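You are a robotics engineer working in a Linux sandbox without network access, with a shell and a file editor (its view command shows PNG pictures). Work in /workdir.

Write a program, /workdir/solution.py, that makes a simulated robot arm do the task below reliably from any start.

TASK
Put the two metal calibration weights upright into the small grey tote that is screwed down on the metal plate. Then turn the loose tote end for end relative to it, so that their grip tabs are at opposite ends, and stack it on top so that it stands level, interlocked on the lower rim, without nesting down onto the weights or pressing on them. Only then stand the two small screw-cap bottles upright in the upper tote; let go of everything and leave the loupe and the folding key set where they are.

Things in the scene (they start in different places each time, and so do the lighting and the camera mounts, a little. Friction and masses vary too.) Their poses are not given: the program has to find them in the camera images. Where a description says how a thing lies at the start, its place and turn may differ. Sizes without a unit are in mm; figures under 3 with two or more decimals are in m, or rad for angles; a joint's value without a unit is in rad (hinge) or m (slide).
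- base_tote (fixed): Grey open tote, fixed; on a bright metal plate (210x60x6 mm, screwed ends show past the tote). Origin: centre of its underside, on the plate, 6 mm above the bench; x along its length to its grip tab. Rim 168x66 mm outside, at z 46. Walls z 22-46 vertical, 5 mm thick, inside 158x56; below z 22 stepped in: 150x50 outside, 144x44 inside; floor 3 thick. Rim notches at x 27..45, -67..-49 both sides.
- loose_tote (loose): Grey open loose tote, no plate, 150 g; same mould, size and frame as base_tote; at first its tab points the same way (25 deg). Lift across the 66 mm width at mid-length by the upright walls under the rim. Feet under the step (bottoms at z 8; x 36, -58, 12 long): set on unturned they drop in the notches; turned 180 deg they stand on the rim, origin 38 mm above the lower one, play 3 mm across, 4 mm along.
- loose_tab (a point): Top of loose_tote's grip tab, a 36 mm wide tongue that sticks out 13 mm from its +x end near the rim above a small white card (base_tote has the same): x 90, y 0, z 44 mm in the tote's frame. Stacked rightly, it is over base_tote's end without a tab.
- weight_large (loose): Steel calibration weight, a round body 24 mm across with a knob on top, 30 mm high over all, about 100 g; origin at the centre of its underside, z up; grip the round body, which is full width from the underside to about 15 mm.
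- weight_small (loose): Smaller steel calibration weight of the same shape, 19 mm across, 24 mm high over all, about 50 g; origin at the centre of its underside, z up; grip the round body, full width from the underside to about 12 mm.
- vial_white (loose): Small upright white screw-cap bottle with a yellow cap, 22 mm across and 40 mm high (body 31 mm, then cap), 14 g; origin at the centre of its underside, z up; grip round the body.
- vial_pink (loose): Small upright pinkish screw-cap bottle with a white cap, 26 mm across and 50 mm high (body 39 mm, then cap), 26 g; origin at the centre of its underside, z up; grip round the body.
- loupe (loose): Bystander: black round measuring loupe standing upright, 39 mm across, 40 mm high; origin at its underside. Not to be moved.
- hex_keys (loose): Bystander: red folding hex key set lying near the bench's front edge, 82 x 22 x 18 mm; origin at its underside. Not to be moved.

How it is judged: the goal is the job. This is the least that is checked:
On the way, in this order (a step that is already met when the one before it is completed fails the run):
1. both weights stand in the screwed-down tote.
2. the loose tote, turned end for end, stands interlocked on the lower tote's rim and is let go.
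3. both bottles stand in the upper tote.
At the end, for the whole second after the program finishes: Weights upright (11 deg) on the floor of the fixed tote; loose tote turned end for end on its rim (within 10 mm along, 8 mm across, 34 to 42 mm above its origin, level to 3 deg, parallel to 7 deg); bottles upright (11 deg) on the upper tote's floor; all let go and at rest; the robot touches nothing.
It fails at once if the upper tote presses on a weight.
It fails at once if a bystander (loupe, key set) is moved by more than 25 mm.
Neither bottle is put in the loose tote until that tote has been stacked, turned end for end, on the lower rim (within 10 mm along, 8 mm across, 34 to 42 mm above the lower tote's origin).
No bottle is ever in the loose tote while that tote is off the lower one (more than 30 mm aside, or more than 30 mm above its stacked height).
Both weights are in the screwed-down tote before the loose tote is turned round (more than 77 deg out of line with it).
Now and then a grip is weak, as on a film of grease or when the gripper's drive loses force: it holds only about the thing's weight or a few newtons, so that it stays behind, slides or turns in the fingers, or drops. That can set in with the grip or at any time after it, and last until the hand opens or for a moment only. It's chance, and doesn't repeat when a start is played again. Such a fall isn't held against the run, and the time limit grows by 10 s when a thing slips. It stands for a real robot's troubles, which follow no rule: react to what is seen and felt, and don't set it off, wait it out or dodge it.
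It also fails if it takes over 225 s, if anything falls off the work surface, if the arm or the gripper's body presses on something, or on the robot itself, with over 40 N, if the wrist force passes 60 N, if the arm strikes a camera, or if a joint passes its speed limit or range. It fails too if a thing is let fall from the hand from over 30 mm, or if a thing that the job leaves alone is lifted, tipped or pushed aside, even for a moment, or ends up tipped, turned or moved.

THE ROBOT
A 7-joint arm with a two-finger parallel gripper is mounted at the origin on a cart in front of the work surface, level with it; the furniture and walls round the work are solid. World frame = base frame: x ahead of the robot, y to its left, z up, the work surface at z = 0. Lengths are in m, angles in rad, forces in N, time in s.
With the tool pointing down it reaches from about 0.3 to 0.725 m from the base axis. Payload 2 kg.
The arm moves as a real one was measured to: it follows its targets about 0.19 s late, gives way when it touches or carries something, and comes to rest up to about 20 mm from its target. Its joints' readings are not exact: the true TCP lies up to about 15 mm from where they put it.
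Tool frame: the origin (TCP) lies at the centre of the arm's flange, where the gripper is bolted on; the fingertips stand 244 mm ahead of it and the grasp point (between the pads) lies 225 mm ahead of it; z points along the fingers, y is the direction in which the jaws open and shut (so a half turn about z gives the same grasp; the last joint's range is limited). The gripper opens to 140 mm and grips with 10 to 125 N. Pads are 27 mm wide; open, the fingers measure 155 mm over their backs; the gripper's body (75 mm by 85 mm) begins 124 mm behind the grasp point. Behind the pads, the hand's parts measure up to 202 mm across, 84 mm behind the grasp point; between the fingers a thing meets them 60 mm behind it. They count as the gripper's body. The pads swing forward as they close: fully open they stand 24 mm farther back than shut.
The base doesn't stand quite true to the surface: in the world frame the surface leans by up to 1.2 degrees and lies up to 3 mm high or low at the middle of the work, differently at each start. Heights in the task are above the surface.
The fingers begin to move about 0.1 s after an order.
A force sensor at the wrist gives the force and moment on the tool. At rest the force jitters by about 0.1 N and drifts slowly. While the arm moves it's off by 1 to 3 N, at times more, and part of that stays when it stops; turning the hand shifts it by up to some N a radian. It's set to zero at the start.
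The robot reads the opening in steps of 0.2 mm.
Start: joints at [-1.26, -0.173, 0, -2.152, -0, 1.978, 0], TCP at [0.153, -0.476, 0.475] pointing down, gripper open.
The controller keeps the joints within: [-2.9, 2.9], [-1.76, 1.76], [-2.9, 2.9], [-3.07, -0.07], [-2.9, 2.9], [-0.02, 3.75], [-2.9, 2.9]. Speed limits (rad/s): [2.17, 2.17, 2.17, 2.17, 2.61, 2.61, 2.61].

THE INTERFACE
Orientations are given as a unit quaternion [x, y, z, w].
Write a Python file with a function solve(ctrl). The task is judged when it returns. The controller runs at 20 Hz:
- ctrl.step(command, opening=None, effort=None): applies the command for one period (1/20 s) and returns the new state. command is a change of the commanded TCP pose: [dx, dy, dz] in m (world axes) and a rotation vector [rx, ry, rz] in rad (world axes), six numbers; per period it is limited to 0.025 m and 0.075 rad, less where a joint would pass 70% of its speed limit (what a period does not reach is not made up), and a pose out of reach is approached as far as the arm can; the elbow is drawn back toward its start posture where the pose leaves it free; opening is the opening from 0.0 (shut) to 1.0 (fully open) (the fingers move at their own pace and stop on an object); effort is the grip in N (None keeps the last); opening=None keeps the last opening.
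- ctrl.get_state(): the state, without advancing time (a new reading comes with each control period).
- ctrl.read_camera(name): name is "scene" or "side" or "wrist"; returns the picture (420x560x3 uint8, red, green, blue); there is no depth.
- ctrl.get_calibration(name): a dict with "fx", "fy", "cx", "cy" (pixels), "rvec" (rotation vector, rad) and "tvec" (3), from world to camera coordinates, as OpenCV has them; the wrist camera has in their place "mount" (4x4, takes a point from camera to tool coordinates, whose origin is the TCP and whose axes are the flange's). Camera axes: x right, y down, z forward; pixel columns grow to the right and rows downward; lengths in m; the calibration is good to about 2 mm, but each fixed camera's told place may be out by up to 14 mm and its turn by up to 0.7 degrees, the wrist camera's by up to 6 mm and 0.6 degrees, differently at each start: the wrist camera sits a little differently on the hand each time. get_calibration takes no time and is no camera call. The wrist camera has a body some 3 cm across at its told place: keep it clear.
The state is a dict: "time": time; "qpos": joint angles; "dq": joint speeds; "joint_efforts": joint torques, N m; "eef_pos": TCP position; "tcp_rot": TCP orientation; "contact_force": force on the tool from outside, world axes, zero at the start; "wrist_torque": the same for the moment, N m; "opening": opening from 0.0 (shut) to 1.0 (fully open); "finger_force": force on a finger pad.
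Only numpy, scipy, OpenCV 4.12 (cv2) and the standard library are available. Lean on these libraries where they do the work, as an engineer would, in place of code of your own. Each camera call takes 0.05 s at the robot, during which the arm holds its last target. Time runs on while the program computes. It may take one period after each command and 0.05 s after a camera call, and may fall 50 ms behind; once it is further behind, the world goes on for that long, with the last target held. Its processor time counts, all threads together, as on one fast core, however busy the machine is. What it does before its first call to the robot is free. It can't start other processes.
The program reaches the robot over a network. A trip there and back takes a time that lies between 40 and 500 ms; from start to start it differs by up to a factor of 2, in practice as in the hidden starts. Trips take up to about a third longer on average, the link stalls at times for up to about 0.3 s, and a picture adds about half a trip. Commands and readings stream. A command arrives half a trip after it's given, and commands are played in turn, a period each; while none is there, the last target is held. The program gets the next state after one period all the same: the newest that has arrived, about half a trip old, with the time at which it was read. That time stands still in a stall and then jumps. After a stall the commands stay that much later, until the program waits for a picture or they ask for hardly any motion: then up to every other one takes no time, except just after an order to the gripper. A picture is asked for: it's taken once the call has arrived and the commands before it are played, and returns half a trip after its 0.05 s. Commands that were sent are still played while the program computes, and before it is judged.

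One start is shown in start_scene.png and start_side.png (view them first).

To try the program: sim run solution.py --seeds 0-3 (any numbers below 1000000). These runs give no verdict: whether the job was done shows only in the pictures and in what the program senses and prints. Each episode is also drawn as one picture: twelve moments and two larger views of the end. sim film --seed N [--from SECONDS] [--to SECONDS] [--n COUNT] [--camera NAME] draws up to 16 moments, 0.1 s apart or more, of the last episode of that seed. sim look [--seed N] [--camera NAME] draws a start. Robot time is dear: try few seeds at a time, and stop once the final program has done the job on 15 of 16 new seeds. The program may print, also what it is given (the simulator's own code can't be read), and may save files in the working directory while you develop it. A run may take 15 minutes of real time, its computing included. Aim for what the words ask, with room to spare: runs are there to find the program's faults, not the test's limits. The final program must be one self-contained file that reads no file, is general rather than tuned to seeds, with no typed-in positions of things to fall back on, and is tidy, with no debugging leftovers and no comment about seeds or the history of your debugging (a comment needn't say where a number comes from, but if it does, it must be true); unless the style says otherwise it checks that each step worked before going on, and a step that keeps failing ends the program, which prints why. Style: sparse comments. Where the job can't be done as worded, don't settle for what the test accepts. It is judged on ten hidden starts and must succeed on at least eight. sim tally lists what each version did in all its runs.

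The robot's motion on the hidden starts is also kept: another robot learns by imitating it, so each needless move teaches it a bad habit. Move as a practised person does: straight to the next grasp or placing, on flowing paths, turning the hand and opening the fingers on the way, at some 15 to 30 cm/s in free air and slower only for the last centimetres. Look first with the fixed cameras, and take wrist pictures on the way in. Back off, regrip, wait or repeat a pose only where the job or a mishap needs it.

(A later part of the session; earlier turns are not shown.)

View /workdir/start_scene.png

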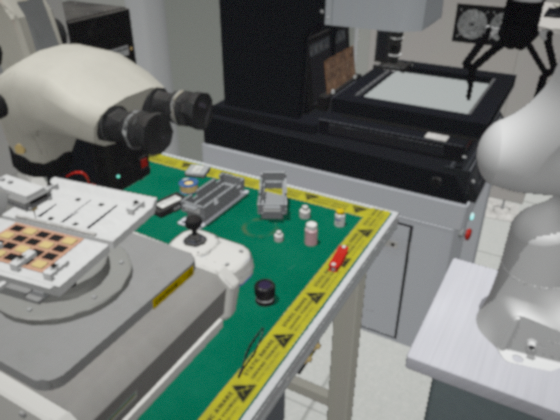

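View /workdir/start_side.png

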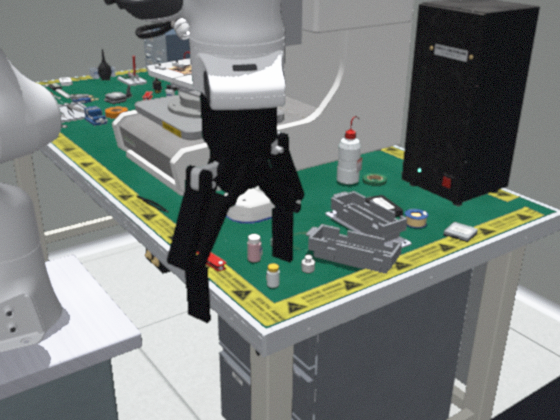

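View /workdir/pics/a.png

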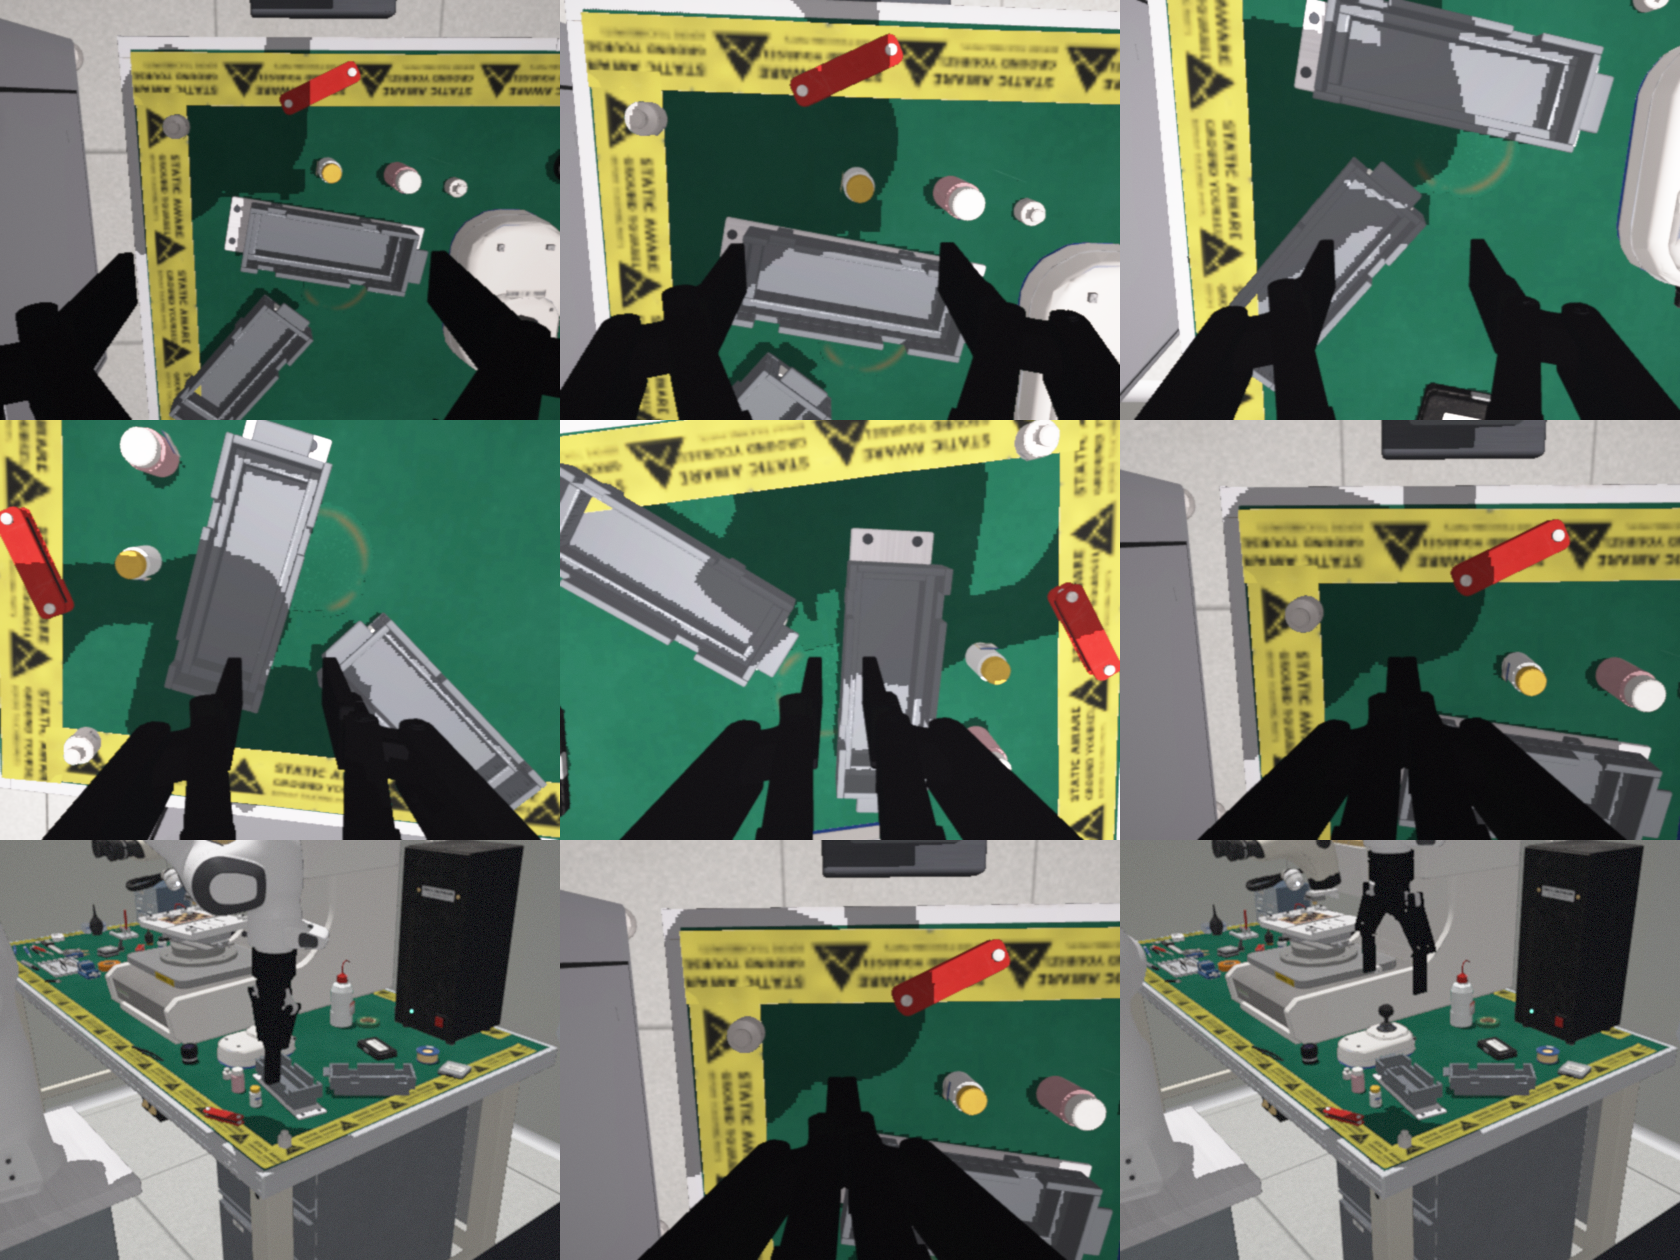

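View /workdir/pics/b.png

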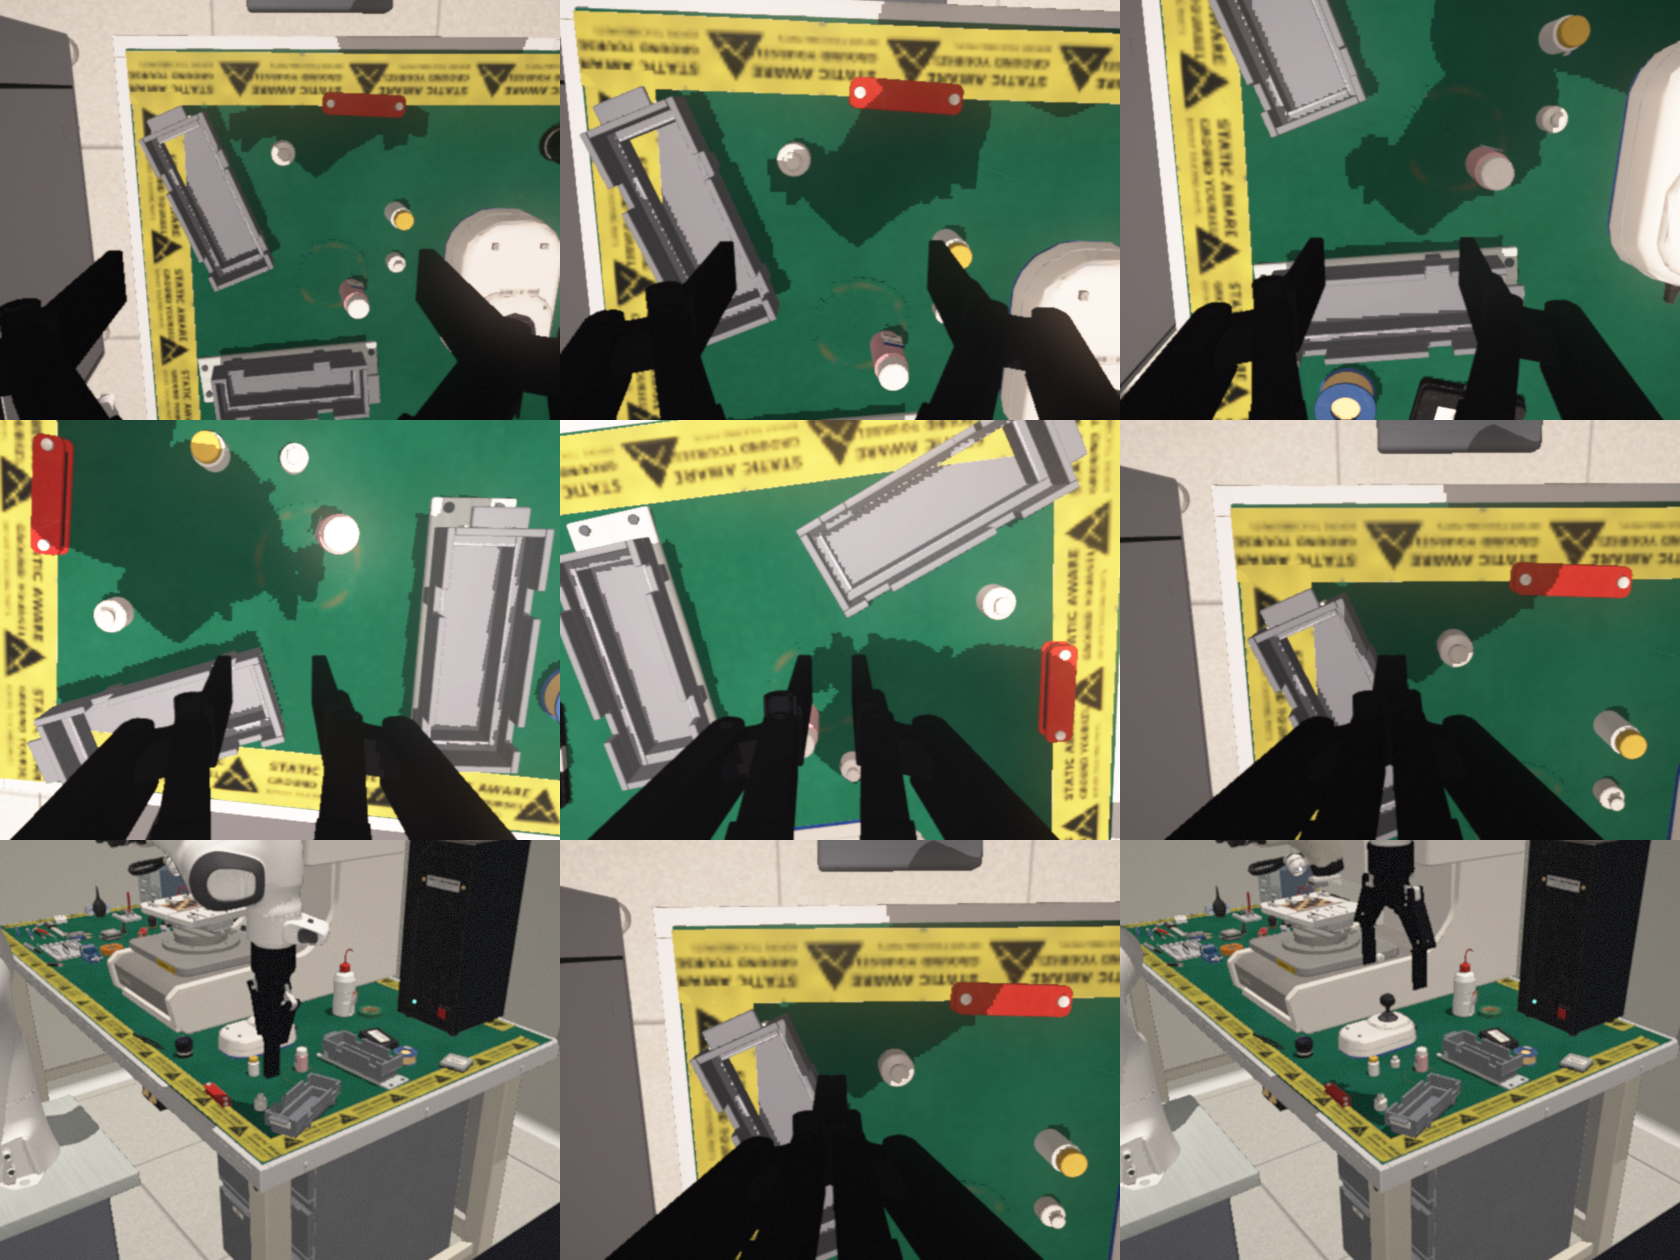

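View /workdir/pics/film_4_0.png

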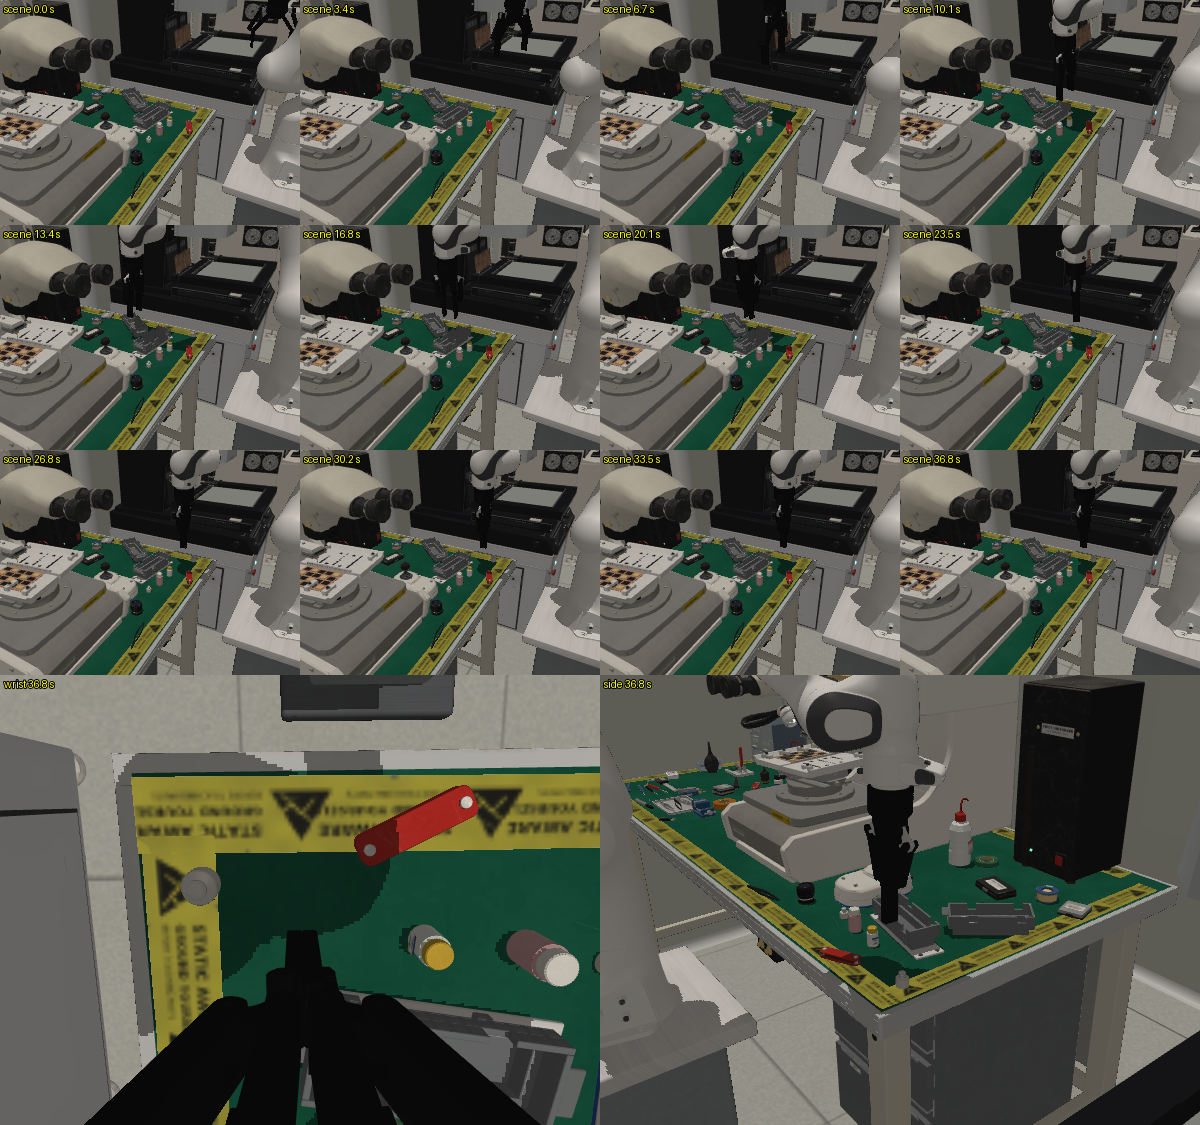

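```bash
cd /workdir; cat > an1.py <<'E'
import cv2,numpy as np,pickle,glob
from scipy.spatial.transform import Rotation as Ro
np.set_printoptions(precision=2,suppress=True,linewidth=200)
def down(y): return Ro.from_euler('z',y)*Ro.from_euler('x',np.pi)
def fk(q):
    a=[0,0,0,.0825,-.0825,0,.088];d=[.333,0,.316,0,.384,0,0];al=np.array([0,-1,1,1,-1,1,1])*np.pi/2
    T=np.eye(4)
    for i in range(7):
        c,s,ca,sa=np.cos(q[i]),np.sin(q[i]),np.cos(al[i]),np.sin(al[i])
        T=T@np.array([[c,-s,0,a[i]],[s*ca,c*ca,-sa,-d[i]*sa],[s*sa,c*sa,ca,d[i]*ca],[0,0,0,1]])
    T[:3,3]+=T[:3,2]*.107
    return T
f=sorted(glob.glob('data/e_*'))[0]
cal,log,pics=pickle.load(open(f,'rb'))
s=log[100][2];print(fk(s['qpos']),s['eef_pos'],Ro.from_quat(s['tcp_rot']).as_matrix(),(fk(s['qpos'])[:3,3]-s['eef_pos'])*1000)
for i,(p,y,s) in enumerate(log):
    if i%4 and not 395<i<440: continue
    R=Ro.from_quat(s['tcp_rot'])
    print(i,'%.2f'%s['time'],p*1000,'e',(s['eef_pos']-p)*1000,'r',np.degrees((R*down(y).inv()).as_rotvec()),'tip',(s['eef_pos']+R.apply([0,0,.225])-p+[0,0,.225])*1000,'F',s['contact_force'],'%.3f'%s['opening'],'%.1f'%s['finger_force'])
E
python3 an1.py
```

```text
[[ 1.    0.02 -0.01  0.47]
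 [ 0.02 -1.    0.02 -0.11]
 [-0.01 -0.02 -1.    0.38]
 [ 0.    0.    0.    1.  ]] [ 0.47 -0.11  0.38] [[ 1.    0.02 -0.01]
 [ 0.02 -1.    0.02]
 [-0.01 -0.02 -1.  ]] [-0.    0.   -0.03]
0 1.32 [ 153.02 -475.97  475.  ] e [-0.04 -0.3  -1.74] r [ 0.2   0.06 -0.  ] tip [-0.28  0.47 -1.74] F [ 0.01 -0.11 -0.05] 1.000 0.0
4 1.47 [ 155.54 -473.12  475.21] e [-2.55 -3.15 -1.95] r [ 0.2   0.06 -0.62] tip [-2.8  -2.38 -1.94] F [-0.01  0.06  0.1 ] 1.000 0.0
8 1.72 [ 165.98 -461.31  476.09] e [-12.99 -14.96  -2.84] r [ 0.2   0.07 -3.15] tip [-13.24 -14.18  -2.83] F [0.19 0.03 0.05] 1.000 0.0
12 1.93 [ 186.96 -437.58  477.86] e [-33.97 -38.69  -4.6 ] r [ 0.19  0.08 -8.25] tip [-34.22 -37.92  -4.6 ] F [ 0.25  0.   -0.06] 1.000 0.0
16 2.08 [ 218.3  -402.13  480.5 ] e [-65.17 -74.09  -7.26] r [  0.19   0.09 -15.85] tip [-65.42 -73.3   -7.26] F [-0.17 -0.19 -0.05] 1.000 0.0
20 2.31 [ 257.7  -357.55  483.81] e [ -95.9  -114.64  -12.61] r [  0.37   0.28 -24.07] tip [ -96.66 -112.99  -12.6 ] F [-0.9  -0.1   0.34] 1.000 0.0
24 2.52 [ 301.5 -308.   487.5] e [-116.21 -146.29  -17.19] r [  0.32   0.64 -29.93] tip [-118.27 -144.44  -17.17] F [-1.72 -0.93 -0.17] 1.000 0.0
28 2.67 [ 345.3  -258.45  491.19] e [-136.14 -172.77  -18.7 ] r [  0.06   0.58 -35.45] tip [-138.2  -171.88  -18.69] F [-1.02 -0.27 -0.5 ] 1.000 0.0
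32 2.91 [ 384.7  -213.87  494.5 ] e [-129.32 -166.9   -17.01] r [ -0.13   0.29 -34.67] tip [-130.55 -167.02  -17.01] F [-0.94 -1.08 -0.38] 1.000 0.0
36 3.13 [ 416.04 -178.42  497.14] e [-113.5  -145.84  -14.73] r [ -0.39   0.16 -31.5 ] tip [-114.5  -147.12  -14.73] F [-0.49  0.95 -0.13] 1.000 0.0
40 3.27 [ 437.02 -154.69  498.91] e [-114.29 -142.96  -14.45] r [ -0.48   0.05 -30.99] tip [-114.98 -144.72  -14.45] F [-2.57 -0.87  0.32] 1.000 0.0
44 3.52 [ 447.46 -142.88  499.79] e [-79.17 -95.85 -14.96] r [ -0.48  -0.03 -21.48] tip [-79.41 -97.71 -14.95] F [-1.32 -0.44 -1.21] 1.000 0.0
48 3.73 [ 449.98 -140.03  500.  ] e [-51.34 -51.72 -11.17] r [ -1.09  -0.34 -13.41] tip [-50.51 -56.12 -11.12] F [-3.15 -0.28 -0.18] 1.000 0.0
52 3.87 [ 450. -140.  500.] e [-34.56 -28.13  -7.74] r [-1.29 -0.67 -8.62] tip [-32.3  -33.37  -7.66] F [-2.27 -0.17 -0.37] 1.000 0.0
56 4.08 [ 450. -140.  500.] e [-16.02  -7.75  -6.37] r [-0.92 -0.87 -3.93] tip [-12.72 -11.48  -6.32] F [-2.35 -0.86  0.26] 1.000 0.0
60 4.31 [ 450. -140.  500.] e [-5.1   1.64 -7.08] r [-0.48 -0.87 -1.68] tip [-1.71 -0.31 -7.04] F [-2.48 -1.02 -0.81] 1.000 0.0
64 6.83 [ 450.01 -139.99  499.95] e [-3.46  2.09 -6.56] r [ 0.37 -1.08 -0.81] tip [ 0.78  3.51 -6.51] F [-3.38 -1.31 -0.15] 1.000 0.0
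68 7.09 [ 450.71 -138.58  495.39] e [-4.16  0.67 -1.99] r [ 0.37 -1.08 -0.81] tip [ 0.07  2.09 -1.94] F [-3.3  -1.33 -0.34] 1.000 0.0
72 7.30 [ 453.26 -133.48  478.8 ] e [-6.71 -4.42 14.6 ] r [ 0.37 -1.08 -0.81] tip [-2.48 -3.   14.64] F [-3.12 -1.36 -0.24] 1.000 0.0
76 7.48 [ 457.53 -124.94  451.06] e [-11.   -12.98  42.39] r [ 0.36 -1.08 -0.78] tip [ -6.75 -11.59  42.43] F [-2.89 -1.4  -0.59] 0.870 0.0
80 7.68 [ 462.47 -115.06  418.94] e [-15.49 -22.54  73.5 ] r [ 0.45 -0.97 -0.59] tip [-11.69 -20.79  73.54] F [-3.19 -1.35  0.1 ] 0.700 0.0
84 7.84 [ 466.74 -106.52  391.2 ] e [-17.88 -29.49  97.11] r [ 0.73 -0.52 -0.22] tip [-15.85 -26.64  97.13] F [-2.67 -1.4   0.81] 0.700 0.0
88 8.09 [ 469.29 -101.42  374.61] e [-15.26 -29.01  93.56] r [1.18 0.13 0.63] tip [-15.79 -24.36  93.6 ] F [-3.09 -1.04  1.1 ] 0.700 0.0
92 8.28 [ 469.99 -100.01  370.05] e [-11.24 -22.4   68.9 ] r [1.26 0.24 0.82] tip [-12.22 -17.47  68.96] F [-2.73 -1.19  0.03] 0.700 0.0
96 8.50 [ 470. -100.  370.] e [ -6.28 -12.17  33.8 ] r [1.29 0.44 0.86] tip [-8.05 -7.12 33.87] F [-2.77 -0.87 -0.31] 0.700 0.0
100 8.68 [ 470. -100.  370.] e [-3.04 -5.33 11.54] r [1.29 0.6  0.88] tip [-5.42 -0.27 11.61] F [-2.98 -1.43 -0.99] 0.700 0.0
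104 8.88 [ 470. -100.  370.] e [-0.91 -1.29 -0.14] r [1.29 0.7  0.91] tip [-3.69  3.77 -0.07] F [-3.05 -1.08 -0.83] 0.700 0.0
108 9.93 [ 470.05 -100.01  370.  ] e [-0.48 -1.25 -1.4 ] r [1.28 0.6  0.87] tip [-2.87  3.76 -1.33] F [-3.28 -1.54  0.08] 0.700 0.0
112 10.14 [ 475.32 -100.71  370.  ] e [-5.75 -0.55 -1.41] r [1.28 0.6  0.87] tip [-8.15  4.46 -1.34] F [-3.31 -1.52  0.23] 0.700 0.0
116 10.33 [ 494.46 -103.26  370.  ] e [-24.9    1.98  -1.41] r [1.28 0.6  0.87] tip [-27.29   6.99  -1.34] F [-3.1  -1.54  0.1 ] 0.700 0.0
120 10.54 [ 526.47 -107.53  370.  ] e [-56.9    6.24  -1.39] r [1.28 0.6  0.87] tip [-59.29  11.23  -1.33] F [-3.03 -1.55 -0.01] 0.585 0.0
124 10.74 [ 563.53 -112.47  370.  ] e [-93.69  11.25  -1.31] r [1.2  0.5  0.86] tip [-95.7   15.94  -1.25] F [-3.11 -1.67  0.43] 0.500 0.0
128 10.92 [ 595.54 -116.74  370.  ] e [-121.58   15.61   -1.49] r [1.02 0.31 0.88] tip [-122.83   19.61   -1.45] F [-3.58 -1.24 -0.44] 0.500 0.0
132 11.15 [ 614.68 -119.29  370.  ] e [-115.17   15.6     0.89] r [ 0.77 -0.46  0.93] tip [-113.38   18.66    0.91] F [-4.1  -1.09 -0.54] 0.500 0.0
136 11.32 [ 619.95 -119.99  370.  ] e [-90.27  12.36   0.66] r [ 0.69 -1.3   0.96] tip [-85.18  15.1    0.73] F [-3.68 -1.7  -0.16] 0.500 0.0
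140 11.49 [ 620. -120.  370.] e [-62.41   8.33  -1.71] r [ 0.78 -1.43  0.98] tip [-56.81  11.45  -1.62] F [-3.3  -0.91 -1.28] 0.500 0.0
144 11.72 [ 620. -120.  370.] e [-28.84   3.44  -3.37] r [ 0.96 -1.33  0.98] tip [-23.63   7.26  -3.28] F [-2.28 -1.75  0.05] 0.500 0.0
148 11.93 [ 620. -120.  370.] e [-10.3    0.54  -5.44] r [ 1.1  -1.18  0.98] tip [-5.71  4.9  -5.35] F [-1.74 -1.47 -0.11] 0.500 0.0
152 12.93 [ 619.99 -120.    370.  ] e [-4.87 -0.29 -5.54] r [ 0.8  -0.96  1.  ] tip [-1.11  2.87 -5.48] F [-3.02 -0.86 -0.18] 0.500 0.0
156 13.12 [ 618.88 -120.    370.  ] e [-3.76 -0.31 -5.54] r [ 0.78 -0.97  2.36] tip [ 0.    2.83 -5.48] F [-2.82 -1.03 -0.11] 0.500 0.0
160 13.32 [ 614.48 -120.    370.  ] e [ 0.64 -0.34 -5.53] r [ 0.73 -1.01  7.76] tip [ 4.4   2.81 -5.48] F [-2.74 -1.18 -0.13] 0.500 0.0
164 13.53 [ 606.16 -120.    370.  ] e [ 8.96 -0.36 -5.51] r [ 0.64 -1.08 17.97] tip [12.73  2.77 -5.46] F [-2.78 -0.89 -0.31] 0.443 0.0
168 13.71 [ 594.7 -120.   370. ] e [20.39 -0.58 -5.55] r [ 0.46 -1.12 31.7 ] tip [24.09  2.31 -5.5 ] F [-2.9  -1.24 -0.14] 0.300 0.0
172 13.86 [ 581.72 -120.    370.  ] e [33.27 -1.   -5.64] r [ 0.23 -1.11 45.82] tip [36.84  1.49 -5.59] F [-3.24 -0.98  0.07] 0.300 0.0
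176 14.11 [ 569.26 -120.    370.  ] e [45.28 -2.29 -6.1 ] r [-0.06 -0.86 52.88] tip [48.29 -1.05 -6.08] F [-2.54 -0.57  0.56] 0.300 0.0
180 14.32 [ 559.21 -120.    370.  ] e [50.95 -3.39 -9.25] r [-0.06 -0.16 53.15] tip [51.6  -3.32 -9.25] F [-2.11 -0.31  0.11] 0.300 0.0
184 14.52 [ 552.84 -120.    370.  ] e [46.68 -3.65 -9.61] r [-0.03  0.59 46.28] tip [44.64 -4.63 -9.59] F [-1.38  0.4   0.13] 0.300 0.0
188 14.74 [ 550.26 -120.    370.  ] e [34.21 -3.5  -7.63] r [-0.05  1.2  32.  ] tip [29.78 -4.96 -7.58] F [-1.01 -0.2  -0.22] 0.300 0.0
192 14.93 [ 550. -120.  370.] e [22.78 -3.41 -6.79] r [-0.18  1.36 19.17] tip [17.66 -5.   -6.73] F [-0.38  0.13 -0.39] 0.300 0.0
196 15.14 [ 550. -120.  370.] e [13.21 -3.35 -6.79] r [-0.29  1.38  8.75] tip [ 7.9  -4.88 -6.72] F [-0.77  0.22 -0.32] 0.300 0.0
200 15.33 [ 550. -120.  370.] e [ 8.09 -3.14 -6.78] r [-0.31  1.36  3.57] tip [ 2.8  -4.55 -6.71] F [ 0.1   0.07 -0.49] 0.300 0.0
204 15.48 [ 550. -120.  370.] e [ 6.42 -2.84 -6.7 ] r [-0.32  1.33  2.02] tip [ 1.2  -4.2  -6.64] F [-0.11 -0.03 -0.12] 0.300 0.0
208 16.50 [ 550. -120.  370.] e [ 5.93 -2.73 -6.89] r [-0.33  1.31  1.29] tip [ 0.78 -4.09 -6.83] F [ 0.65  0.02 -0.47] 0.300 0.0
212 16.71 [ 550. -120.  370.] e [ 5.93 -2.73 -6.89] r [-0.34  1.31 -0.06] tip [ 0.78 -4.09 -6.83] F [ 0.79  0.04 -0.24] 0.300 0.0
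216 16.87 [ 550. -120.  370.] e [ 5.94 -2.74 -6.89] r [-0.39  1.3  -3.78] tip [ 0.79 -4.09 -6.83] F [ 0.63  0.08 -0.42] 0.300 0.0
220 17.12 [ 550. -120.  370.] e [ 5.93 -2.73 -6.89] r [ -0.46   1.28 -10.53] tip [ 0.79 -4.09 -6.83] F [ 0.67 -0.02 -0.29] 0.150 0.0
224 17.27 [ 550. -120.  370.] e [ 5.93 -2.73 -6.9 ] r [ -0.57   1.24 -20.48] tip [ 0.78 -4.08 -6.84] F [ 0.63  0.01 -0.39] 0.150 0.0
228 17.50 [ 550. -120.  370.] e [ 6.25 -1.28 -6.91] r [ -0.68   1.18 -31.82] tip [ 1.12 -2.56 -6.85] F [ 0.16 -0.49 -0.45] 0.150 0.0
232 17.71 [ 550. -120.  370.] e [ 6.55 -0.01 -6.91] r [ -0.77   1.12 -42.13] tip [ 1.46 -1.24 -6.85] F [-0.49  0.07 -0.29] 0.150 0.0
236 17.92 [ 550. -120.  370.] e [ 6.68  0.46 -6.91] r [ -0.81   1.07 -50.91] tip [ 1.69 -0.57 -6.85] F [-0.02  0.49 -0.18] 0.150 0.0
240 18.10 [ 550. -120.  370.] e [ 6.65  0.16 -6.92] r [ -0.81   1.03 -58.65] tip [ 1.78 -0.58 -6.87] F [-1.18 -0.31 -0.09] 0.150 0.0
244 18.32 [ 550. -120.  370.] e [ 6.65 -0.04 -6.91] r [ -0.72   1.04 -61.46] tip [ 1.94 -0.38 -6.86] F [-1.45 -0.42 -0.05] 0.150 0.0
248 18.48 [ 550. -120.  370.] e [ 6.66 -0.08 -6.91] r [ -0.67   1.04 -65.2 ] tip [ 2.06 -0.09 -6.86] F [-1.98 -0.78 -0.51] 0.150 0.0
252 18.71 [ 550. -120.  370.] e [ 6.65 -0.12 -6.93] r [ -0.51   1.1  -61.57] tip [ 2.14  0.33 -6.88] F [-2.59 -0.82  0.05] 0.150 0.0
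256 18.89 [ 550. -120.  370.] e [ 6.64 -0.18 -6.92] r [ -0.43   1.12 -61.27] tip [ 2.2   0.57 -6.87] F [-2.41 -1.61  0.13] 0.150 0.0
260 19.12 [ 550. -120.  370.] e [ 6.67  0.08 -6.93] r [ -0.24   1.16 -52.22] tip [ 2.31  1.22 -6.89] F [-3.72 -2.78  0.29] 0.150 0.0
264 19.23 [ 550. -120.  370.] e [ 6.62  0.02 -6.99] r [ -0.17   1.18 -49.98] tip [ 2.27  1.33 -6.94] F [-3.98 -2.34  0.21] 0.150 0.0
268 19.49 [ 550. -120.  370.] e [ 6.49 -0.07 -7.13] r [  0.08   1.2  -34.23] tip [ 2.13  1.59 -7.08] F [-2.78 -3.74 -0.13] 0.150 0.0
272 19.72 [ 550. -120.  370.] e [ 6.42  0.03 -7.26] r [  0.25   1.19 -22.06] tip [ 2.03  1.88 -7.21] F [-3.19 -4.27  0.03] 0.150 0.0
276 19.92 [ 550. -120.  370.] e [ 6.38  0.13 -7.33] r [  0.36   1.17 -13.41] tip [ 1.98  2.06 -7.28] F [-2.44 -4.75  0.15] 0.150 0.0
280 20.07 [ 550. -120.  370.] e [ 6.36  0.18 -7.39] r [ 0.41  1.17 -8.69] tip [ 1.92  2.11 -7.34] F [-2.07 -4.13 -0.32] 0.150 0.0
284 20.24 [ 550. -120.  370.] e [ 6.34  0.17 -7.41] r [ 0.44  1.16 -5.68] tip [ 1.89  2.11 -7.36] F [-2.45 -4.76 -0.2 ] 0.150 0.0
288 20.50 [ 550. -120.  370.] e [ 6.33  0.18 -7.43] r [ 0.45  1.15 -3.99] tip [ 1.88  2.12 -7.37] F [-1.81 -4.96 -0.28] 0.150 0.0
292 21.52 [ 549.51 -120.19  369.92] e [ 6.82  0.37 -7.36] r [ 0.46  1.15 -3.4 ] tip [ 2.36  2.32 -7.31] F [-1.87 -4.89 -0.03] 0.150 0.0
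296 21.70 [ 544.73 -122.03  369.19] e [11.6   2.2  -6.63] r [ 0.49  1.14 -0.24] tip [ 7.13  4.14 -6.58] F [-1.96 -4.85 -0.34] 0.150 0.0
300 21.90 [ 532.89 -126.58  367.37] e [23.44  6.75 -4.81] r [0.57 1.1  7.59] tip [18.98  8.69 -4.76] F [-1.91 -4.7  -0.27] 0.150 0.0
304 22.07 [ 514.22 -133.76  364.5 ] e [42.1  13.95 -1.95] r [ 0.69  1.04 19.93] tip [37.63 15.89 -1.9 ] F [-1.93 -4.81 -0.21] 0.011 0.0
308 22.15 [ 491.08 -142.66  360.94] e [65.17 22.87  1.53] r [ 0.84  0.96 35.23] tip [60.66 24.82  1.58] F [-1.93 -4.64 -0.3 ] 0.000 0.0
312 22.51 [ 466.99 -151.93  357.23] e [81.06 26.1   3.1 ] r [ 0.99  1.17 46.7 ] tip [75.46 27.8   3.18] F [-2.05 -4.07  0.2 ] 0.000 0.0
316 22.70 [ 445.7  -160.12  353.95] e [92.13 29.76  4.82] r [ 1.04  1.22 54.53] tip [86.23 31.13  4.91] F [-2.15 -3.89 -0.03] 0.000 0.0
320 22.86 [ 430.26 -166.05  351.58] e [97.43 31.88  5.65] r [ 1.02  1.25 56.95] tip [91.44 33.02  5.73] F [-1.5  -3.17 -0.38] 0.000 0.0
324 23.10 [ 422.09 -169.2   350.32] e [80.61 25.05  2.53] r [ 0.92  1.43 45.1 ] tip [74.2  26.22  2.63] F [-3.46 -2.28  0.14] 0.000 0.0
328 23.32 [ 420.02 -169.99  350.  ] e [56.31 15.2  -0.59] r [ 0.83  1.48 29.63] tip [49.94 16.85 -0.49] F [-3.12 -2.4  -0.16] 0.000 0.0
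332 23.49 [ 420. -170.  350.] e [36.71  7.99 -2.88] r [ 0.76  1.46 17.49] tip [30.61 10.06 -2.79] F [-3.32 -1.16  0.02] 0.000 0.0
336 23.71 [ 420. -170.  350.] e [18.36  2.12 -4.91] r [0.68 1.4  6.39] tip [12.7   4.49 -4.83] F [-3.86 -1.91  0.15] 0.000 0.0
340 23.90 [ 420. -170.  350.] e [ 9.13 -0.41 -5.7 ] r [0.63 1.33 1.03] tip [ 3.89  2.03 -5.62] F [-2.98 -1.1  -0.32] 0.000 0.0
344 25.59 [ 420.07 -170.    350.  ] e [ 5.34 -1.22 -5.81] r [ 0.59  1.22 -1.23] tip [ 0.57  1.13 -5.75] F [-2.65 -1.07  0.11] 0.000 0.0
348 25.83 [ 421.93 -170.    350.  ] e [ 3.48 -1.22 -5.81] r [ 0.58  1.22 -1.23] tip [-1.28  1.13 -5.75] F [-2.65 -1.26 -0.  ] 0.000 0.0
352 26.02 [ 422. -170.  350.] e [ 3.41 -1.22 -5.8 ] r [ 0.58  1.22 -1.23] tip [-1.35  1.12 -5.74] F [-2.71 -1.13 -0.12] 0.000 0.0
356 26.23 [ 422. -170.  350.] e [ 3.42 -1.22 -5.82] r [ 0.58  1.22 -1.23] tip [-1.34  1.12 -5.75] F [-2.74 -1.28 -0.1 ] 0.000 0.0
360 26.43 [ 422. -170.  350.] e [ 3.52 -1.25 -5.72] r [ 0.56  1.16 -1.24] tip [-1.02  1.01 -5.66] F [-2.85 -1.39 -0.31] 0.000 0.0
364 26.59 [ 422.07 -170.    350.  ] e [ 3.48 -1.27 -5.69] r [ 0.56  1.15 -1.24] tip [-0.99  0.97 -5.63] F [-3.05 -1.45 -0.09] 0.000 0.0
368 26.82 [ 423.93 -170.    350.  ] e [ 1.62 -1.28 -5.69] r [ 0.56  1.15 -1.24] tip [-2.85  0.95 -5.63] F [-2.99 -1.38 -0.14] 0.000 0.0
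372 26.92 [ 424. -170.  350.] e [ 1.55 -1.27 -5.69] r [ 0.56  1.14 -1.24] tip [-2.92  0.96 -5.63] F [-2.92 -1.35 -0.19] 0.000 0.0
376 27.23 [ 424. -170.  350.] e [ 1.56 -1.28 -5.68] r [ 0.55  1.14 -1.24] tip [-2.89  0.95 -5.62] F [-3.08 -1.21 -0.28] 0.000 0.0
380 27.43 [ 424. -170.  350.] e [ 1.62 -1.29 -5.63] r [ 0.54  1.11 -1.24] tip [-2.71  0.88 -5.57] F [-2.79 -1.2  -0.21] 0.000 0.0
384 27.63 [ 423.86 -170.    350.  ] e [ 1.83 -1.32 -5.57] r [ 0.53  1.08 -1.26] tip [-2.38  0.8  -5.52] F [-2.89 -1.08 -0.17] 0.000 0.0
388 27.79 [ 420.14 -170.    350.  ] e [ 5.56 -1.33 -5.57] r [ 0.53  1.07 -1.26] tip [ 1.38  0.78 -5.52] F [-2.89 -1.19 -0.29] 0.000 0.0
392 27.99 [ 420. -170.  350.] e [ 5.7  -1.33 -5.57] r [ 0.53  1.07 -1.26] tip [ 1.52  0.79 -5.52] F [-2.97 -1.24 -0.27] 0.000 0.0
396 28.23 [ 420. -170.  350.] e [ 5.69 -1.34 -5.57] r [ 0.53  1.07 -1.26] tip [ 1.52  0.78 -5.52] F [-2.9  -1.3  -0.28] 0.000 0.0
397 28.27 [ 420. -170.  350.] e [ 5.69 -1.35 -5.56] r [ 0.53  1.07 -1.26] tip [ 1.52  0.76 -5.51] F [-2.94 -1.22 -0.22] 0.000 0.0
398 28.32 [ 420. -170.  350.] e [ 5.66 -1.42 -5.56] r [ 0.53  1.07 -1.27] tip [ 1.49  0.69 -5.51] F [-2.84 -1.29 -0.07] 0.000 0.0
399 28.38 [ 420. -170.  350.] e [ 5.6  -1.55 -5.58] r [ 0.53  1.07 -1.29] tip [ 1.42  0.56 -5.53] F [-2.64 -1.24  0.07] 0.000 0.0
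400 28.40 [ 420. -170.  350.] e [ 5.55 -1.64 -5.59] r [ 0.53  1.07 -1.3 ] tip [ 1.36  0.48 -5.54] F [-2.88 -1.18  0.05] 0.000 0.0
401 28.42 [ 420. -170.  350.] e [ 5.51 -1.71 -5.61] r [ 0.53  1.07 -1.31] tip [ 1.32  0.41 -5.56] F [-3.11 -1.08  0.18] 0.000 0.0
402 28.42 [ 420. -170.  350.] e [ 5.51 -1.71 -5.61] r [ 0.53  1.07 -1.31] tip [ 1.32  0.41 -5.56] F [-3.11 -1.08  0.18] 0.000 0.0
403 28.42 [ 420. -170.  350.] e [ 5.51 -1.71 -5.61] r [ 0.53  1.07 -1.31] tip [ 1.32  0.41 -5.56] F [-3.11 -1.08  0.18] 0.000 0.0
404 28.42 [ 420.   -169.93  350.  ] e [ 5.51 -1.78 -5.61] r [ 0.53  1.07 -1.31] tip [ 1.32  0.34 -5.56] F [-3.11 -1.08  0.18] 0.000 0.0
405 28.66 [ 420.   -169.58  350.  ] e [ 5.08 -2.64 -5.89] r [ 0.54  1.11 -1.39] tip [ 0.75 -0.45 -5.84] F [-2.56 -1.29 -0.11] 0.000 0.0
406 28.71 [ 420. -169.  350.] e [ 5.06 -3.23 -5.91] r [ 0.54  1.11 -1.39] tip [ 0.72 -1.04 -5.85] F [-2.63 -1.15 -0.32] 0.000 0.0
407 28.76 [ 420.   -168.42  350.  ] e [ 5.06 -3.81 -5.91] r [ 0.54  1.11 -1.39] tip [ 0.72 -1.62 -5.85] F [-2.58 -1.05 -0.08] 0.000 0.0
408 28.84 [ 420.   -168.07  350.  ] e [ 5.06 -4.16 -5.91] r [ 0.54  1.11 -1.39] tip [ 0.71 -1.97 -5.86] F [-2.51 -0.9  -0.18] 0.000 0.0
409 28.88 [ 420. -168.  350.] e [ 5.06 -4.23 -5.92] r [ 0.54  1.11 -1.39] tip [ 0.71 -2.03 -5.86] F [-2.52 -1.21 -0.08] 0.000 0.0
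410 28.93 [ 420. -168.  350.] e [ 5.05 -4.23 -5.91] r [ 0.54  1.11 -1.39] tip [ 0.71 -2.04 -5.86] F [-2.6  -1.22 -0.08] 0.000 0.0
411 28.98 [ 420. -168.  350.] e [ 5.05 -4.24 -5.91] r [ 0.54  1.11 -1.4 ] tip [ 0.71 -2.04 -5.86] F [-2.67 -0.94 -0.24] 0.000 0.0
412 29.02 [ 420. -168.  350.] e [ 5.06 -4.23 -5.91] r [ 0.55  1.11 -1.39] tip [ 0.71 -2.04 -5.86] F [-2.69 -0.94 -0.12] 0.000 0.0
413 29.07 [ 420. -168.  350.] e [ 5.06 -4.23 -5.91] r [ 0.54  1.11 -1.39] tip [ 0.71 -2.04 -5.86] F [-2.43 -1.21 -0.17] 0.000 0.0
414 29.12 [ 420. -168.  350.] e [ 5.05 -4.26 -5.91] r [ 0.54  1.11 -1.4 ] tip [ 0.7  -2.07 -5.86] F [-2.53 -1.04 -0.05] 0.000 0.0
415 29.18 [ 420. -168.  350.] e [ 5.04 -4.26 -5.91] r [ 0.55  1.11 -1.4 ] tip [ 0.7  -2.06 -5.86] F [-2.58 -1.18 -0.07] 0.000 0.0
416 29.23 [ 420. -168.  350.] e [ 5.04 -4.26 -5.91] r [ 0.54  1.11 -1.4 ] tip [ 0.7  -2.07 -5.86] F [-2.83 -1.33 -0.27] 0.000 0.0
417 29.28 [ 420. -168.  350.] e [ 5.04 -4.22 -5.94] r [ 0.55  1.12 -1.39] tip [ 0.68 -2.02 -5.89] F [-2.64 -1.38 -0.31] 0.000 0.0
418 29.33 [ 420. -168.  350.] e [ 5.04 -4.08 -6.01] r [ 0.55  1.13 -1.38] tip [ 0.64 -1.88 -5.95] F [-2.66 -1.28  0.07] 0.000 0.0
419 29.38 [ 420. -168.  350.] e [ 5.05 -3.84 -6.06] r [ 0.55  1.13 -1.35] tip [ 0.62 -1.65 -6.  ] F [-2.63 -1.35 -0.28] 0.000 0.0
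420 29.43 [ 420. -168.  350.] e [ 5.06 -3.56 -6.12] r [ 0.54  1.14 -1.32] tip [ 0.59 -1.37 -6.07] F [-2.7  -1.23 -0.05] 0.000 0.0
421 29.48 [ 420. -168.  350.] e [ 5.08 -3.3  -6.15] r [ 0.54  1.15 -1.29] tip [ 0.58 -1.12 -6.1 ] F [-2.55 -1.12 -0.14] 0.000 0.0
422 29.53 [ 420. -168.  350.] e [ 5.07 -3.13 -6.17] r [ 0.54  1.15 -1.28] tip [ 0.56 -0.95 -6.11] F [-2.89 -0.92 -0.43] 0.000 0.0
423 29.58 [ 420. -168.  350.] e [ 5.06 -3.02 -6.16] r [ 0.54  1.16 -1.27] tip [ 0.55 -0.86 -6.11] F [-2.9  -1.   -0.22] 0.000 0.0
424 29.62 [ 420.   -167.93  350.  ] e [ 5.07 -3.04 -6.14] r [ 0.54  1.15 -1.27] tip [ 0.56 -0.88 -6.08] F [-3.   -1.06 -0.29] 0.000 0.0
425 29.64 [ 420.   -167.58  350.  ] e [ 5.05 -3.38 -6.14] r [ 0.54  1.15 -1.27] tip [ 0.54 -1.22 -6.09] F [-2.73 -1.06 -0.39] 0.000 0.0
426 29.69 [ 420. -167.  350.] e [ 5.03 -3.95 -6.12] r [ 0.54  1.15 -1.26] tip [ 0.53 -1.8  -6.07] F [-2.74 -1.25 -0.31] 0.000 0.0
427 29.79 [ 420.   -166.42  350.  ] e [ 5.02 -4.53 -6.1 ] r [ 0.54  1.15 -1.27] tip [ 0.53 -2.37 -6.05] F [-2.92 -1.04 -0.42] 0.000 0.0
428 29.84 [ 420.   -166.07  350.  ] e [ 5.01 -4.88 -6.1 ] r [ 0.54  1.15 -1.27] tip [ 0.52 -2.72 -6.05] F [-2.76 -1.38 -0.25] 0.000 0.0
429 29.88 [ 420. -166.  350.] e [ 5.02 -4.95 -6.09] r [ 0.54  1.15 -1.27] tip [ 0.54 -2.8  -6.03] F [-2.77 -1.18 -0.3 ] 0.000 0.0
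430 29.93 [ 420. -166.  350.] e [ 5.02 -4.95 -6.09] r [ 0.54  1.15 -1.27] tip [ 0.53 -2.79 -6.04] F [-2.77 -1.09 -0.15] 0.000 0.0
431 29.98 [ 420. -166.  350.] e [ 5.02 -4.94 -6.09] r [ 0.53  1.15 -1.26] tip [ 0.53 -2.79 -6.04] F [-2.51 -1.03 -0.17] 0.000 0.0
432 30.04 [ 420. -166.  350.] e [ 5.02 -4.95 -6.1 ] r [ 0.54  1.15 -1.27] tip [ 0.53 -2.79 -6.04] F [-2.88 -1.23 -0.22] 0.000 0.0
433 30.09 [ 420. -166.  350.] e [ 5.01 -4.95 -6.1 ] r [ 0.54  1.15 -1.27] tip [ 0.52 -2.79 -6.04] F [-2.7  -1.17 -0.34] 0.000 0.0
434 30.11 [ 420. -166.  350.] e [ 5.02 -4.93 -6.09] r [ 0.54  1.15 -1.26] tip [ 0.53 -2.78 -6.04] F [-2.75 -1.3  -0.38] 0.000 0.0
435 30.12 [ 420. -166.  350.] e [ 5.01 -4.94 -6.1 ] r [ 0.54  1.15 -1.27] tip [ 0.53 -2.79 -6.04] F [-2.7  -1.13 -0.37] 0.000 0.0
436 30.15 [ 420. -166.  350.] e [ 5.01 -4.94 -6.1 ] r [ 0.54  1.15 -1.27] tip [ 0.52 -2.79 -6.04] F [-2.89 -1.27 -0.18] 0.000 0.0
437 30.15 [ 420. -166.  350.] e [ 5.01 -4.94 -6.1 ] r [ 0.54  1.15 -1.27] tip [ 0.52 -2.79 -6.04] F [-2.89 -1.27 -0.18] 0.000 0.0
438 30.34 [ 420. -166.  350.] e [ 5.04 -4.4  -6.15] r [ 0.53  1.16 -1.27] tip [ 0.51 -2.27 -6.09] F [-2.61 -1.19 -0.26] 0.000 0.0
439 30.35 [ 420. -166.  350.] e [ 5.05 -4.34 -6.15] r [ 0.53  1.16 -1.27] tip [ 0.5  -2.21 -6.1 ] F [-2.54 -1.15 -0.54] 0.000 0.0
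440 30.39 [ 420. -166.  350.] e [ 5.06 -4.04 -6.16] r [ 0.53  1.17 -1.27] tip [ 0.5  -1.93 -6.11] F [-2.56 -1.18 -0.44] 0.000 0.0
444 30.61 [ 420.   -166.14  350.  ] e [ 5.01 -2.96 -6.1 ] r [ 0.51  1.17 -1.26] tip [ 0.43 -0.91 -6.05] F [-2.56 -1.28 -0.11] 0.000 0.0
448 30.82 [ 420.   -169.86  350.  ] e [ 4.94  0.78 -6.06] r [ 0.51  1.17 -1.26] tip [ 0.39  2.83 -6.  ] F [-2.66 -1.34 -0.1 ] 0.000 0.0
452 31.02 [ 420. -170.  350.] e [ 4.94  0.93 -6.06] r [ 0.51  1.17 -1.25] tip [ 0.38  2.98 -6.  ] F [-2.55 -1.28 -0.14] 0.000 0.0
456 31.21 [ 420. -170.  350.] e [ 4.94  0.93 -6.05] r [ 0.51  1.17 -1.25] tip [ 0.39  2.98 -6.  ] F [-2.76 -1.28 -0.07] 0.000 0.0
460 31.40 [ 420. -170.  350.] e [ 4.63  0.16 -6.06] r [ 0.51  1.17 -1.36] tip [ 0.07  2.22 -6.01] F [-2.69 -1.18  0.05] 0.000 0.0
464 31.57 [ 420.   -170.    350.07] e [ 4.14 -1.07 -6.14] r [ 0.51  1.17 -1.52] tip [-0.41  1.   -6.08] F [-3.09 -1.38  0.1 ] 0.000 0.0
468 31.82 [ 420.   -170.    351.93] e [ 4.08 -1.22 -7.99] r [ 0.51  1.16 -1.54] tip [-0.46  0.86 -7.93] F [-2.81 -1.15  0.23] 0.000 0.0
472 32.03 [ 420. -170.  352.] e [ 4.08 -1.22 -8.07] r [ 0.51  1.17 -1.55] tip [-0.48  0.85 -8.01] F [-2.83 -1.17  0.13] 0.000 0.0
476 32.19 [ 420. -170.  352.] e [ 4.08 -1.22 -8.06] r [ 0.51  1.17 -1.55] tip [-0.47  0.85 -8.01] F [-2.96 -1.09  0.14] 0.000 0.0
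480 32.34 [ 420. -170.  352.] e [ 4.08 -1.22 -8.07] r [ 0.51  1.17 -1.55] tip [-0.47  0.85 -8.01] F [-2.81 -1.17  0.07] 0.000 0.0
484 32.63 [ 420.   -170.    352.07] e [ 4.06 -1.21 -7.28] r [ 0.48  1.07 -1.54] tip [-0.1   0.71 -7.23] F [-2.8  -1.62  0.04] 0.000 0.0
488 32.83 [ 420.   -170.    353.93] e [ 4.05 -1.21 -8.71] r [ 0.46  1.01 -1.55] tip [ 0.09  0.64 -8.67] F [-3.09 -1.35  0.22] 0.000 0.0
492 33.02 [ 420. -170.  354.] e [ 4.05 -1.21 -8.78] r [ 0.46  1.01 -1.54] tip [ 0.09  0.64 -8.73] F [-2.93 -1.26  0.15] 0.000 0.0
496 33.17 [ 420. -170.  354.] e [ 4.04 -1.22 -8.78] r [ 0.46  1.02 -1.55] tip [ 0.08  0.63 -8.74] F [-2.95 -1.37  0.29] 0.000 0.0
500 33.43 [ 420. -170.  354.] e [ 4.01 -1.24 -7.92] r [ 0.42  0.91 -1.55] tip [ 0.45  0.45 -7.88] F [-2.75 -1.32  0.47] 0.000 0.0
504 33.62 [ 420.   -170.    353.86] e [ 3.98 -1.24 -7.  ] r [ 0.39  0.82 -1.55] tip [ 0.78  0.32 -6.97] F [-2.93 -1.1  -0.19] 0.000 0.0
508 33.82 [ 420.   -170.    350.14] e [ 3.98 -1.25 -3.2 ] r [ 0.38  0.81 -1.55] tip [ 0.81  0.3  -3.17] F [-2.91 -1.12 -0.13] 0.000 0.0
512 34.01 [ 420. -170.  350.] e [ 3.97 -1.28 -3.05] r [ 0.38  0.81 -1.56] tip [ 0.81  0.27 -3.03] F [-2.94 -1.22 -0.16] 0.000 0.0
516 34.24 [ 420. -170.  350.] e [ 3.96 -1.29 -3.06] r [ 0.38  0.81 -1.56] tip [ 0.8   0.26 -3.03] F [-2.91 -1.08  0.01] 0.000 0.0
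520 34.43 [ 420. -170.  350.] e [ 3.77 -1.24 -3.33] r [ 0.4   0.85 -1.56] tip [ 0.47  0.36 -3.3 ] F [-2.92 -1.16 -0.1 ] 0.000 0.0
```

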